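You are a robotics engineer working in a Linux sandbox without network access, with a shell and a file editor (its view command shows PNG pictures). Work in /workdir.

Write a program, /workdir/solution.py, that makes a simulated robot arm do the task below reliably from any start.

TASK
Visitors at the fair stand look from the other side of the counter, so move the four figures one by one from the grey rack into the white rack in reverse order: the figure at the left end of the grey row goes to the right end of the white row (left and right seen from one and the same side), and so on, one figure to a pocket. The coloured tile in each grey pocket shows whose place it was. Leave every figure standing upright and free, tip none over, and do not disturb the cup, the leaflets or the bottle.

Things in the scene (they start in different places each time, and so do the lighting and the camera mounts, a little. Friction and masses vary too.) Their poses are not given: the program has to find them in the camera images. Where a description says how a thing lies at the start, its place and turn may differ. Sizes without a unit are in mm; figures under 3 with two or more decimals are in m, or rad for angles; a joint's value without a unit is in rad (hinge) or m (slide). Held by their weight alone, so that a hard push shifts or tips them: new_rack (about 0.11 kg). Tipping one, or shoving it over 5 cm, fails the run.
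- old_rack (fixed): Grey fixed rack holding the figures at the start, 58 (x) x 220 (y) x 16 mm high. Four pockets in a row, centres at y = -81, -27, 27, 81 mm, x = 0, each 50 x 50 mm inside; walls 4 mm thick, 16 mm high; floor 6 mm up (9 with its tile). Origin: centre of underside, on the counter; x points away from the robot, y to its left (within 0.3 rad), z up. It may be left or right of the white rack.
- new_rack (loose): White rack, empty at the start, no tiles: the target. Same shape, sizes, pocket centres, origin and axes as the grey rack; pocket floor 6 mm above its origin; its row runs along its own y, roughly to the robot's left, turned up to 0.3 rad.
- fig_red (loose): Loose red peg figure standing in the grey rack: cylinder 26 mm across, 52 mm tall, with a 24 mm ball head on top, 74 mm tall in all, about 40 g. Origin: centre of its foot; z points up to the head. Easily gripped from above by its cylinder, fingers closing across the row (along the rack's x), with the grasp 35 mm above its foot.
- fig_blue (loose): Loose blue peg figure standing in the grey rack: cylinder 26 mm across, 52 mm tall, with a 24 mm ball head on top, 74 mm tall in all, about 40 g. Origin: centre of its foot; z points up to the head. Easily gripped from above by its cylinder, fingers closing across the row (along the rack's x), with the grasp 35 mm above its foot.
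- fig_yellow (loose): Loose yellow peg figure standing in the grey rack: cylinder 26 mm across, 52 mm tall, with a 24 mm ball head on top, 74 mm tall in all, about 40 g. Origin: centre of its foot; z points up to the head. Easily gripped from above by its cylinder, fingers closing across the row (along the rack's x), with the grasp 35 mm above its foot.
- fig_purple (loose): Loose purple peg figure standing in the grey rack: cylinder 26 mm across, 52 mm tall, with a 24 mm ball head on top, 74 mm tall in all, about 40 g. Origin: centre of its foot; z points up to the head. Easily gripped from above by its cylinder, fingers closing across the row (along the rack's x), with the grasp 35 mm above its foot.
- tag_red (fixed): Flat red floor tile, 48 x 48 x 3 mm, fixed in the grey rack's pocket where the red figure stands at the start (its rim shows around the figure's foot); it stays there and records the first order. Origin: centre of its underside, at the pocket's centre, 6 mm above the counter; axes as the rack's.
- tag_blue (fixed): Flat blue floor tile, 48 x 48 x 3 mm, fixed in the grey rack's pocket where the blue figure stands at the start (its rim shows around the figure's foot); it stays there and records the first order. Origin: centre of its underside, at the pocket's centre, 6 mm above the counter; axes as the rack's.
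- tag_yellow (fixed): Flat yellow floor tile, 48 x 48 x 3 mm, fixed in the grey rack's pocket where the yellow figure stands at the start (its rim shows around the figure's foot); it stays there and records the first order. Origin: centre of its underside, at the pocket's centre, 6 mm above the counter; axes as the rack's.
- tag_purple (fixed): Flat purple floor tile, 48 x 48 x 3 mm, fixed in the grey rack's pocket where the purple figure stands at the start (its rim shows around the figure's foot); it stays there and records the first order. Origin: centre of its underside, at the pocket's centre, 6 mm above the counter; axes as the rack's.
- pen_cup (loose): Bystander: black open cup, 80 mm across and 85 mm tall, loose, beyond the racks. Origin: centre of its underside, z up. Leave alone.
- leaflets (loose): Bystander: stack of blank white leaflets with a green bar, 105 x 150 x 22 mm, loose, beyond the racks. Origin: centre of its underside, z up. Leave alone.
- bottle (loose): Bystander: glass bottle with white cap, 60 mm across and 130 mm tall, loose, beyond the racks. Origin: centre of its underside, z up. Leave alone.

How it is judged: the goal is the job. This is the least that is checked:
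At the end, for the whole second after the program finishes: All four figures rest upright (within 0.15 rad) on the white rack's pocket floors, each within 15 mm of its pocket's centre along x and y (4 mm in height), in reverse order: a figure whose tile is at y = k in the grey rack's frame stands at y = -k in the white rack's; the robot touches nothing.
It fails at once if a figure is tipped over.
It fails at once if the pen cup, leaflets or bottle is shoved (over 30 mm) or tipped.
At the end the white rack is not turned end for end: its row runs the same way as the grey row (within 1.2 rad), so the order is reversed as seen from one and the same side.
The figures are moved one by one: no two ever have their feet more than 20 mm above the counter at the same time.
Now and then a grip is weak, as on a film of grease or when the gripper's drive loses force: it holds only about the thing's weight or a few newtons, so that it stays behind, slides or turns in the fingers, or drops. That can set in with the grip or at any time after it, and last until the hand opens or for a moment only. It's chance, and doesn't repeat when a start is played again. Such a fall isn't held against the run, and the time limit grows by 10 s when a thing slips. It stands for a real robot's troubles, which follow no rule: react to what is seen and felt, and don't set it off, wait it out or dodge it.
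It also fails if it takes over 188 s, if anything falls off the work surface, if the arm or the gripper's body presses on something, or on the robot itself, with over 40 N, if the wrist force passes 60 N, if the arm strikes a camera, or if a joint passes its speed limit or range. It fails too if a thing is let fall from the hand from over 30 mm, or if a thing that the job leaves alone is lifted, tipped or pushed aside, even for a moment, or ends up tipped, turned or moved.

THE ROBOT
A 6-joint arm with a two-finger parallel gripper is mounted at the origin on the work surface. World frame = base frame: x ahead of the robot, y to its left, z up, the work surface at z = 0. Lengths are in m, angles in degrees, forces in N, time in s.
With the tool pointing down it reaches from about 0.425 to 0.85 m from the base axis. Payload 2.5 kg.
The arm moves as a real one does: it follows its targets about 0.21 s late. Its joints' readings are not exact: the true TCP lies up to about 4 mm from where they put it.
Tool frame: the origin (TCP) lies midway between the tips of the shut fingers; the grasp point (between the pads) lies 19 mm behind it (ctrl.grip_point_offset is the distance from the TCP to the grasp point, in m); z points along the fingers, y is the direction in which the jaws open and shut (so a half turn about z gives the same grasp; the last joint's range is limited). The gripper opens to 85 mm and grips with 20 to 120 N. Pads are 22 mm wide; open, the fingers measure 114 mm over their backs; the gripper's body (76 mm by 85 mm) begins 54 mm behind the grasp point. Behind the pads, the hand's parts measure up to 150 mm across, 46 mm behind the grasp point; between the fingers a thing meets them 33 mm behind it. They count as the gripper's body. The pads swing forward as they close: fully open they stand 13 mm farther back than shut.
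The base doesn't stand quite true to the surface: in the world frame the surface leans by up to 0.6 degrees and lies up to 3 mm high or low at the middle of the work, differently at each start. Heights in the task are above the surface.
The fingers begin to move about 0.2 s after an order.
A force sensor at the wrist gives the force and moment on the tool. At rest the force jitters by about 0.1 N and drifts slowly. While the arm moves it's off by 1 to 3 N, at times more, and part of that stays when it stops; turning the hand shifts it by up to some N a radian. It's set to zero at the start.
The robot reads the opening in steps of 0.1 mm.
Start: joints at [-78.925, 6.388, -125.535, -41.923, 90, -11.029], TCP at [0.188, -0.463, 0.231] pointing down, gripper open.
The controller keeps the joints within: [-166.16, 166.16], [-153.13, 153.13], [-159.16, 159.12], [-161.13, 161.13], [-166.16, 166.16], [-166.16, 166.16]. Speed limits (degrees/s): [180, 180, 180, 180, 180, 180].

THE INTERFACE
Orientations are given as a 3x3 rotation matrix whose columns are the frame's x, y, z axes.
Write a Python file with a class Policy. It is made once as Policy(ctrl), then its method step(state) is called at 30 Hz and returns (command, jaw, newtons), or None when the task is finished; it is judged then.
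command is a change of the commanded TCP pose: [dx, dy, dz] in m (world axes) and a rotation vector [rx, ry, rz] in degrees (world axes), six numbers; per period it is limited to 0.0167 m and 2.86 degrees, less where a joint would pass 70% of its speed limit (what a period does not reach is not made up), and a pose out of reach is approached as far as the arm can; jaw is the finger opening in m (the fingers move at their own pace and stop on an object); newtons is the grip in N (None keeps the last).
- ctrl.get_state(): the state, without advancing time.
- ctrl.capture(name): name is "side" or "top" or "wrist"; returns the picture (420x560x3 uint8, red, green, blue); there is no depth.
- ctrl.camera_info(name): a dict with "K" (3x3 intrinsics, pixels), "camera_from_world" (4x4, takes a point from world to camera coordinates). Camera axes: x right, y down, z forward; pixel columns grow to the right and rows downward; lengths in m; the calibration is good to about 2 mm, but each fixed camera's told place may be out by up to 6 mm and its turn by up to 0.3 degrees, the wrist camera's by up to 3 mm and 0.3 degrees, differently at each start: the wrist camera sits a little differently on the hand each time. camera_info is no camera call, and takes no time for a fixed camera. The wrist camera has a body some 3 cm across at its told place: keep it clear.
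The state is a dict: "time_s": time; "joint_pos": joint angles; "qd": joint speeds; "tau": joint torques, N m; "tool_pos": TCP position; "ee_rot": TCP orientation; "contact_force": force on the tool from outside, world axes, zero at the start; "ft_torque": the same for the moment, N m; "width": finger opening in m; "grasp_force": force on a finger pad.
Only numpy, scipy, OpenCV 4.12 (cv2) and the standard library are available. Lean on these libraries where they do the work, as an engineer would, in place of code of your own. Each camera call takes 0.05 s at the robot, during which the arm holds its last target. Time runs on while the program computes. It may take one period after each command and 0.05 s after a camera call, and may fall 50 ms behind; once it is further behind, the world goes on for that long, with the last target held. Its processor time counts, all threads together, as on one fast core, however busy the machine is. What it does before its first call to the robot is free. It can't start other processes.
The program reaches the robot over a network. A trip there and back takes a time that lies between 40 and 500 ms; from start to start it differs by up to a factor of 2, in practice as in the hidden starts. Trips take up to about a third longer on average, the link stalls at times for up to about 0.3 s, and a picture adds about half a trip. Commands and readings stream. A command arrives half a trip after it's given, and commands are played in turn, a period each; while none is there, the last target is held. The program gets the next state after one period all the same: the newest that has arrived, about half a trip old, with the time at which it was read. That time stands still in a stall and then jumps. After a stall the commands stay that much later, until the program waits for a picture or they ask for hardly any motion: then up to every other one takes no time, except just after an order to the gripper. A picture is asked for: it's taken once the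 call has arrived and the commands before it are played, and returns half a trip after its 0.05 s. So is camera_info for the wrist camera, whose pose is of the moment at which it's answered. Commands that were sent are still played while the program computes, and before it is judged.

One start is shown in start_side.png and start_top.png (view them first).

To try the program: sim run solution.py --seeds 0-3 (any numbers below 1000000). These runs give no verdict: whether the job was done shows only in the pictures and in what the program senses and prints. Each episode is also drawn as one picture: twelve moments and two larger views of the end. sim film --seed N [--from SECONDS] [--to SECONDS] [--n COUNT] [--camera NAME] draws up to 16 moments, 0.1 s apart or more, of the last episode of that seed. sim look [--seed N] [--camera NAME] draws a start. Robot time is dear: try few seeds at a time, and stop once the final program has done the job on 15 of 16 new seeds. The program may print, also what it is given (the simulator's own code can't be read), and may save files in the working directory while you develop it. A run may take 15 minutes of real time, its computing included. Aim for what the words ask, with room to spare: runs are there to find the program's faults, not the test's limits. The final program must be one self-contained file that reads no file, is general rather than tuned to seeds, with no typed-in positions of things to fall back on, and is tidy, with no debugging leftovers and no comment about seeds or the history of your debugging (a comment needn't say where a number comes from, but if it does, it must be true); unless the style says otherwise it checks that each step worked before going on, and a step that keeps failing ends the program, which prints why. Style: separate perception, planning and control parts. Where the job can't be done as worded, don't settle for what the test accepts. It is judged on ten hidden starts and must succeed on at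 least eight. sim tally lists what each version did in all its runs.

View /workdir/start_side.png

View /workdir/start_top.png

```bash
cd /workdir; ls -la; sim --help; sim run --help; sim look --help; sim film --help; python3 -V; nproc
```

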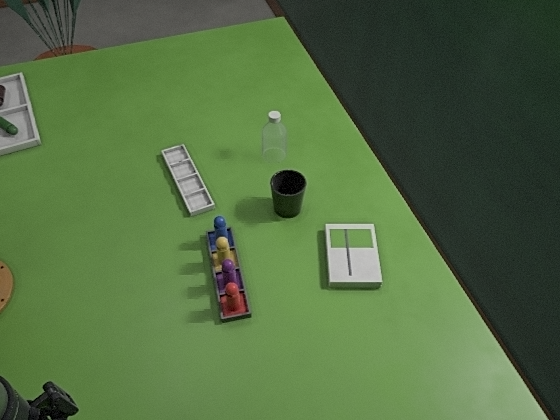

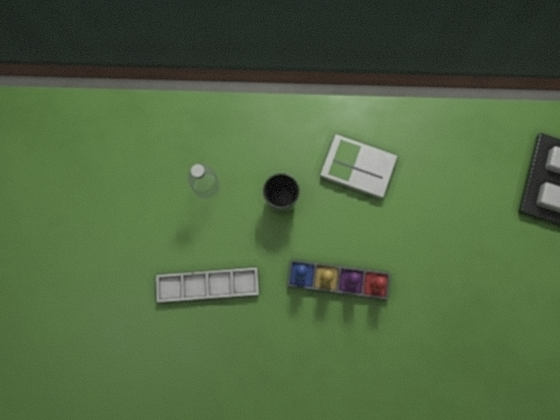

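```text
total 596
drwxr-xr-x  3 agent agent   4096 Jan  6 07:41 .
drwxr-xr-x 23 root  root    4096 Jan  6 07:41 ..
drwxr-xr-x  2 agent agent   4096 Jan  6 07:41 pics
-rw-r--r--  1 agent agent 310593 Jan  1  1970 start_side.png
-rw-r--r--  1 agent agent 283594 Jan  1  1970 start_top.png
usage: sim [-h] {run,look,film,tally} ...

positional arguments:
  {run,look,film,tally}

options:
  -h, --help            show this help message and exit
usage: sim run [-h] [--seeds SEEDS] [--film] program

positional arguments:
  program

options:
  -h, --help     show this help message and exit
  --seeds SEEDS
  --film
usage: sim look [-h] [--seed SEED] [--camera CAMERA]

options:
  -h, --help       show this help message and exit
  --seed SEED
  --camera CAMERA
usage: sim film [-h] [--seed SEED] [--from START] [--to STOP] [--n N]
                [--camera CAMERA]

options:
  -h, --help       show this help message and exit
  --seed SEED
  --from START
  --to STOP
  --n N
  --camera CAMERA
Python 3.13.15
4
```

```bash
cd /workdir; for s in 1 2 3 4 5 6 7 8; do sim look --seed $s --camera top; done; sim look --seed 1 --camera wrist; sim look --seed 1; ls pics; sim tally
```

```text
picture: /workdir/pics/look_1.png
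picture: /workdir/pics/look_2.png
picture: /workdir/pics/look_3.png
picture: /workdir/pics/look_4.png
picture: /workdir/pics/look_5.png
picture: /workdir/pics/look_6.png
picture: /workdir/pics/look_7.png
picture: /workdir/pics/look_8.png
picture: /workdir/pics/look_9.png
picture: /workdir/pics/look_10.png
look_1.png
look_10.png
look_2.png
look_3.png
look_4.png
look_5.png
look_6.png
look_7.png
look_8.png
look_9.png
no runs yet
```

```bash
cd /workdir; python3 -c "
import cv2,numpy as np
im=[cv2.imread(f'pics/look_{i}.png') for i in range(1,10)]
print([i.shape for i in im])
cv2.imwrite('m.png',np.vstack([np.hstack(im[i*3:i*3+3]) for i in range(3)]))"
```

View /workdir/m.png

```text
[(420, 560, 3), (420, 560, 3), (420, 560, 3), (420, 560, 3), (420, 560, 3), (420, 560, 3), (420, 560, 3), (420, 560, 3), (420, 560, 3)]
```

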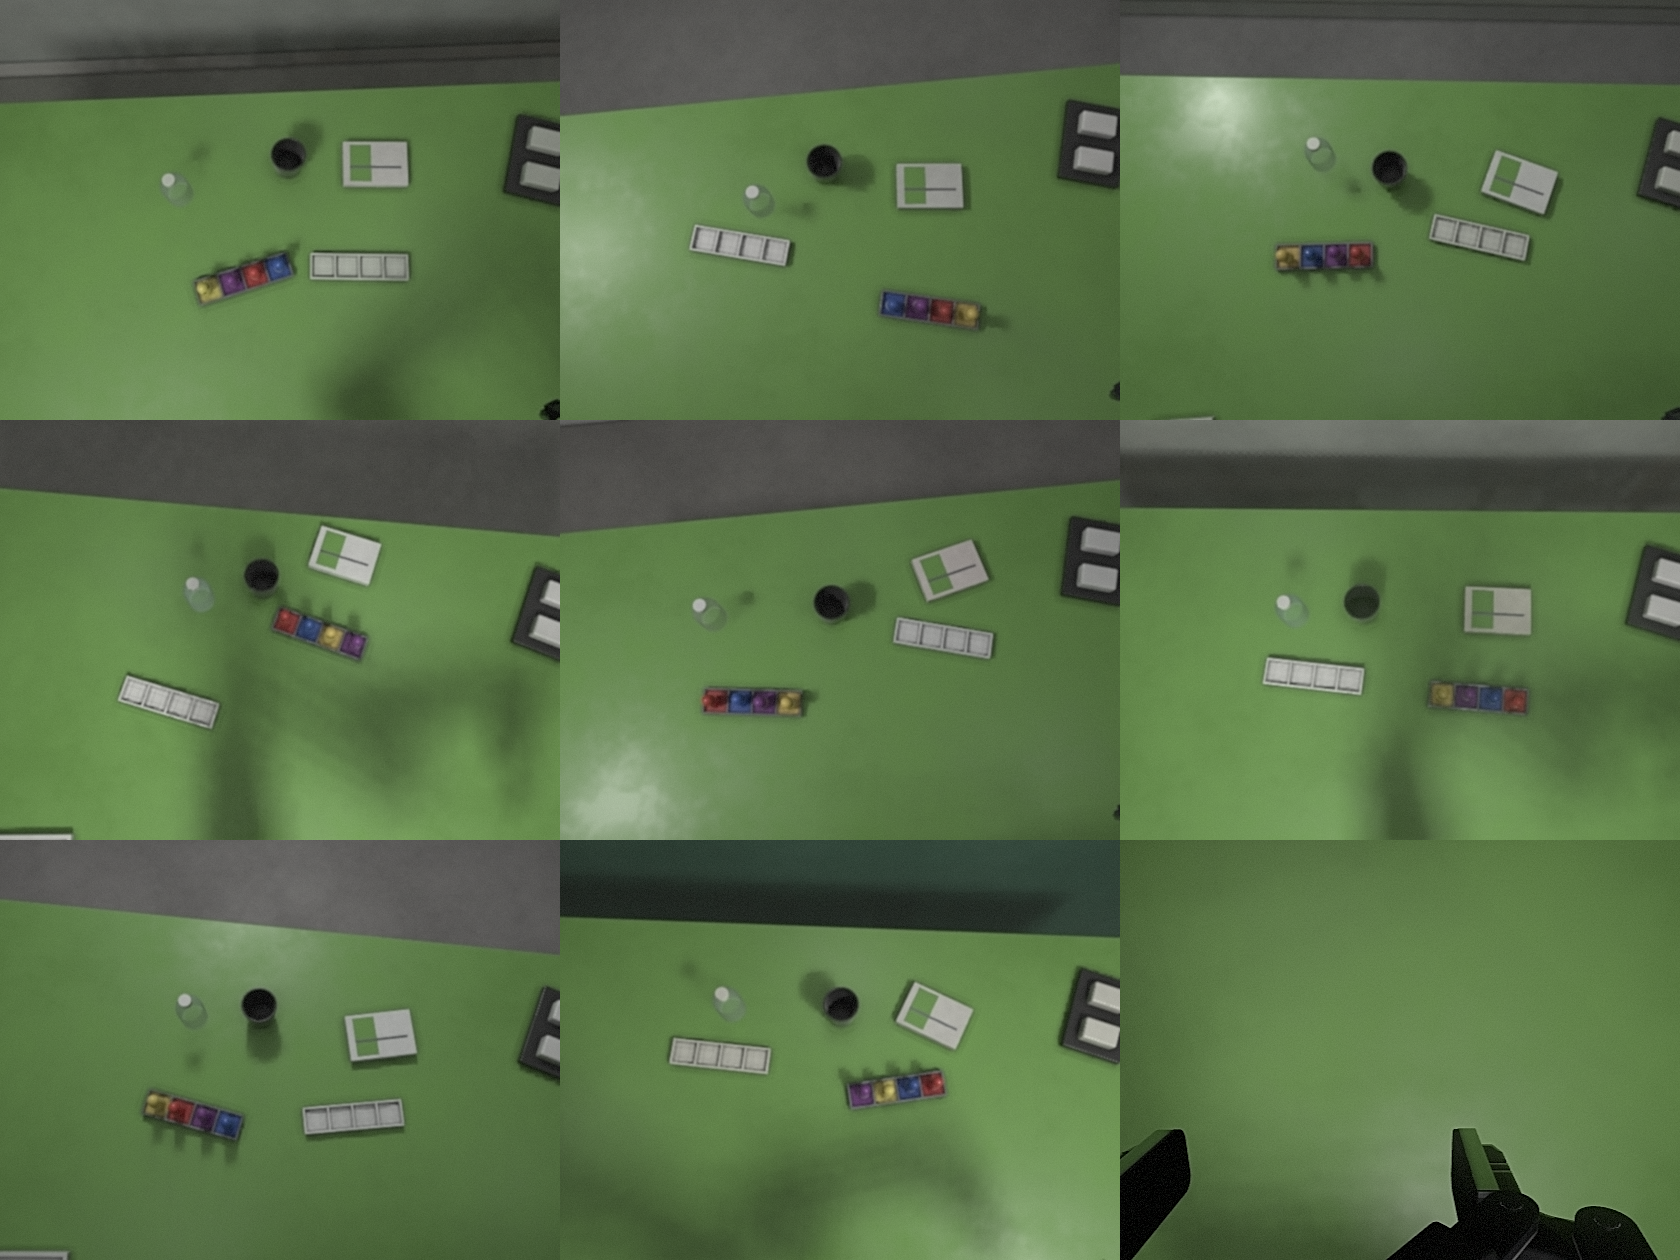

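```bash
cd /workdir; mkdir -p dev; cat > dev/probe.py <<'E'
import numpy as np, cv2, pickle, time
np.set_printoptions(precision=4, suppress=True)
class Policy:
    def __init__(s, ctrl):
        s.c=ctrl
        st=ctrl.get_state(); print(st, ctrl.grip_point_offset, [a for a in dir(ctrl) if not a.startswith('_')])
        d={}
        for n in ('top','side','wrist'):
            i=ctrl.camera_info(n); print(n,i, np.linalg.inv(i['camera_from_world'])); d[n]=(ctrl.capture(n),i); print(ctrl.get_state()['time_s'])
        T=np.eye(4);T[:3,:3]=st['ee_rot'];T[:3,3]=st['tool_pos']
        print(np.linalg.inv(T)@np.linalg.inv(d['wrist'][1]['camera_from_world']))
        pickle.dump(d,open('/workdir/dev/p0.pkl','wb'))
    def step(s,st): return None
E
sim run dev/probe.py --seeds 2; ls dev
```

```text
seed 2: ran (2.62 s)
  peaks (forces smoothed over 0.04 s; joint_speed as a share of its limit): {'wrist_N': 0.31, 'joint_speed': 0.0}
  printed:
    {'time_s': 0.0, 'joint_pos': array([ -78.9232,    6.6719, -125.9514,  -41.6643,   89.9997,  -11.0293]), 'qd': array([-0.0597, -0.3308,  0.5205, -0.2133,  0.147 , -0.1576]), 'tau': array([ -0.1467, -25.5164,  19.9719,  -5.7575,   0.0034,  -0.0034]), 'tool_pos': array([ 0.1873, -0.4587,  0.2246]), 'ee_rot': array([[ 0.3763, -0.9265, -0.0032],
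           [-0.9264, -0.3763,  0.0164],
           [-0.0164, -0.0032, -0.9999]]), 'contact_force': array([0., 0., 0.]), 'ft_torque': array([-0.0001,  0.0008,  0.0006]), 'grasp_force': 0.0, 'width': 0.085342} 0.0187 ['MotionError', 'camera_info', 'capture', 'get_state', 'grip_point_offset']
    top {'K': array([[517.5466,   0.    , 288.3756],
           [  0.    , 517.5466, 209.3627],
           [  0.    ,   0.    ,   1.    ]]), 'camera_from_world': array([[-0.1053, -0.9944, -0.0045,  0.0406],
           [-0.9708,  0.1038, -0.2163,  0.64  ],
           [ 0.2155, -0.0184, -0.9763,  1.0711],
           [ 0.    ,  0.    ,  0.    ,  1.    ]])} [[-0.1053 -0.9708  0.2155  0.3947]
     [-0.9944  0.1038 -0.0184 -0.0063]
     [-0.0045 -0.2163 -0.9763  1.1844]
     [ 0.      0.      0.      1.    ]]
    0.275
    side {'K': array([[536.4724,   0.    , 273.2119],
           [  0.    , 536.4724, 216.3861],
           [  0.    ,   0.    ,   1.    ]]), 'camera_from_world': array([[ 0.9369, -0.3495,  0.0078, -0.6304],
           [-0.2628, -0.7188, -0.6436,  0.1754],
           [ 0.2305,  0.6009, -0.7653,  1.0526],
           [ 0.    ,  0.    ,  0.    ,  1.    ]])} [[ 0.9369 -0.2628  0.2305  0.3941]
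     [-0.3495 -0.7188  0.6009 -0.7268]
     [ 0.0078 -0.6436 -0.7653  0.9234]
     [ 0.      0.      0.      1.    ]]
    0.6333
    wrist {'K': array([[440.4819,   0.    , 278.965 ],
           [  0.    , 440.4819, 214.5352],
           [  0.    ,   0.    ,   1.    ]]), 'camera_from_world': array([[-0.9265, -0.3763, -0.0029, -0.0218],
           [-0.3613,  0.8873,  0.2865,  0.4371],
           [-0.1052,  0.2665, -0.9581,  0.5137],
           [ 0.    ,  0.    ,  0.    ,  1.    ]])} [[-0.9265 -0.3613 -0.1052  0.1918]
     [-0.3763  0.8873  0.2665 -0.533 ]
     [-0.0029  0.2865 -0.9581  0.3669]
     [ 0.      0.      0.      1.    ]]
    1.1917
    [[-0.     -0.9627 -0.2707  0.0682]
     [ 1.     -0.0001  0.0003  0.0234]
     [-0.0003 -0.2707  0.9627 -0.1435]
     [ 0.      0.      0.      1.    ]]
1 run
p0.pkl
probe.py
```

```bash
cd /workdir; mkdir -p dev/looks; for s in $(seq 10 45); do p=$(sim look --seed $s --camera top | cut -d' ' -f2); cp $p dev/looks/top_$s.png; done; python3 -c "
import cv2,numpy as np
im=[cv2.imread(f'dev/looks/top_{i}.png')[70:360,80:480] for i in range(10,46)]
for k,i in enumerate(im): cv2.putText(i,str(k+10),(5,20),0,0.7,(255,255,255),2)
cv2.imwrite('m.png',cv2.resize(np.vstack([np.hstack(im[i*6:i*6+6]) for i in range(6)]),None,fx=.8,fy=.8,interpolation=cv2.INTER_AREA))"; sim tally
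```

View /workdir/m.png

```text
version 1, dev/probe.py: 1 runs, on seeds 2; peak wrist force 0 N, highest fall 0 mm, largest shift of a thing to be left alone 0 mm
The program as it stands hasn't run.
```

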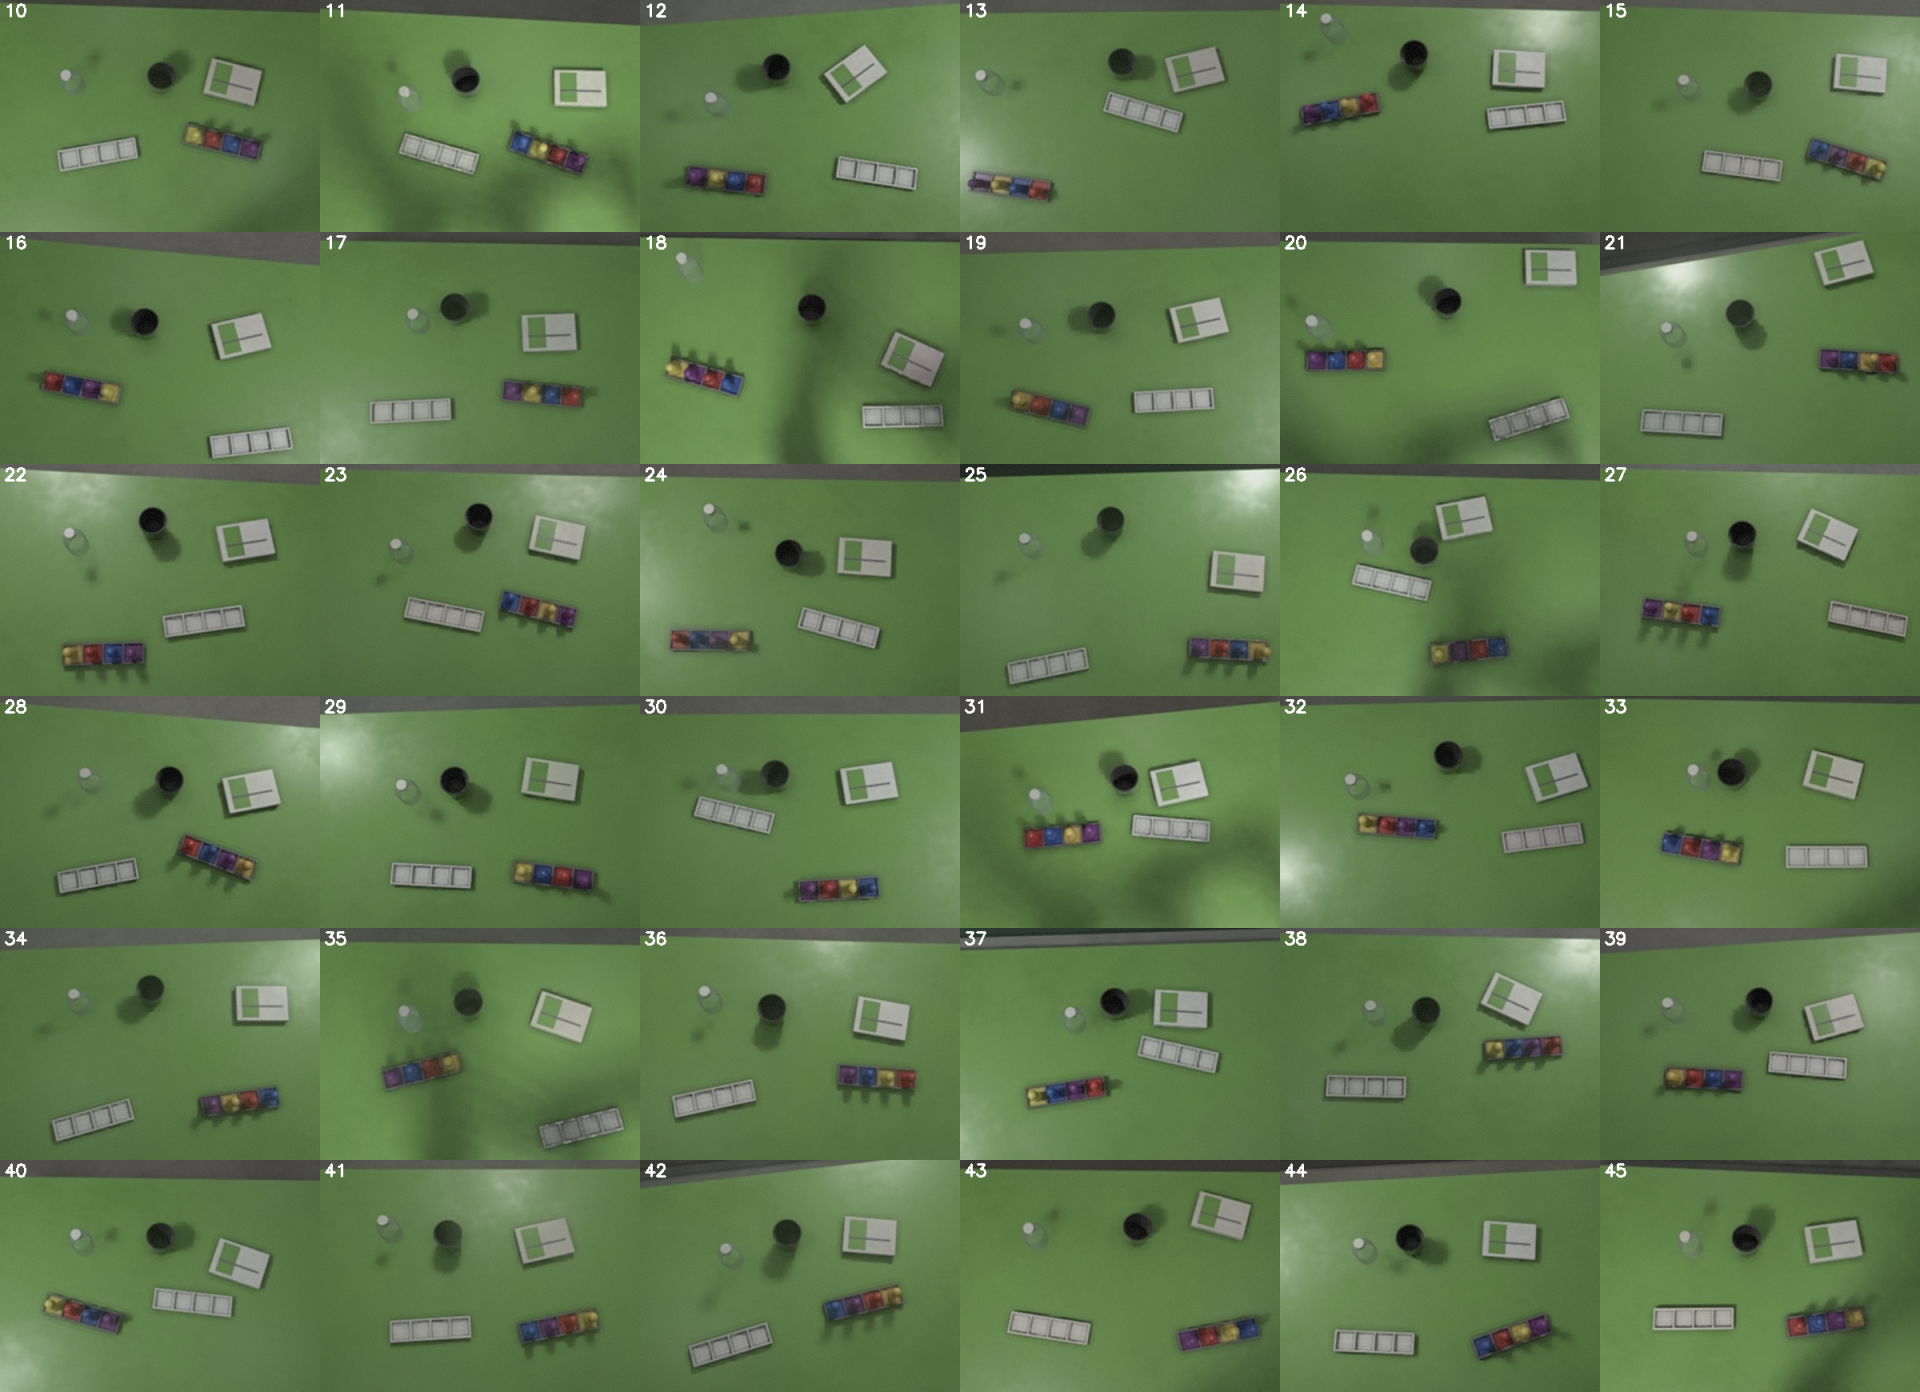

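```bash
cd /workdir; python3 -c "
import cv2,numpy as np
rows=[]
for s in (13,20,24,26,35,11):
    im=cv2.imread(f'dev/looks/top_{s}.png')[70:360,80:480]
    f=cv2.GaussianBlur(im.astype(np.float32),(0,0),0.8)+4
    g=(f[...,1]-(f[...,0]+f[...,2])/2)/f[...,1]
    h=cv2.cvtColor(im,cv2.COLOR_BGR2HSV); print(s,np.median(h.reshape(-1,3),0))
    h2=h.copy();h2[...,2]=255;h2[...,1]=np.clip(h[...,1]*2.,0,255)
    rows.append(np.hstack([im,cv2.cvtColor(np.clip(g*400+50,0,255).astype(np.uint8),cv2.COLOR_GRAY2BGR),cv2.cvtColor(h2,cv2.COLOR_HSV2BGR)]))
cv2.imwrite('m.png',np.vstack(rows))"
```

View /workdir/m.png

```text
13 [ 48. 102. 118.]
20 [ 48. 107. 124.]
24 [ 48. 103. 119.]
26 [ 48. 107. 125.]
35 [ 48. 107. 124.]
11 [ 48. 109. 126.]
```

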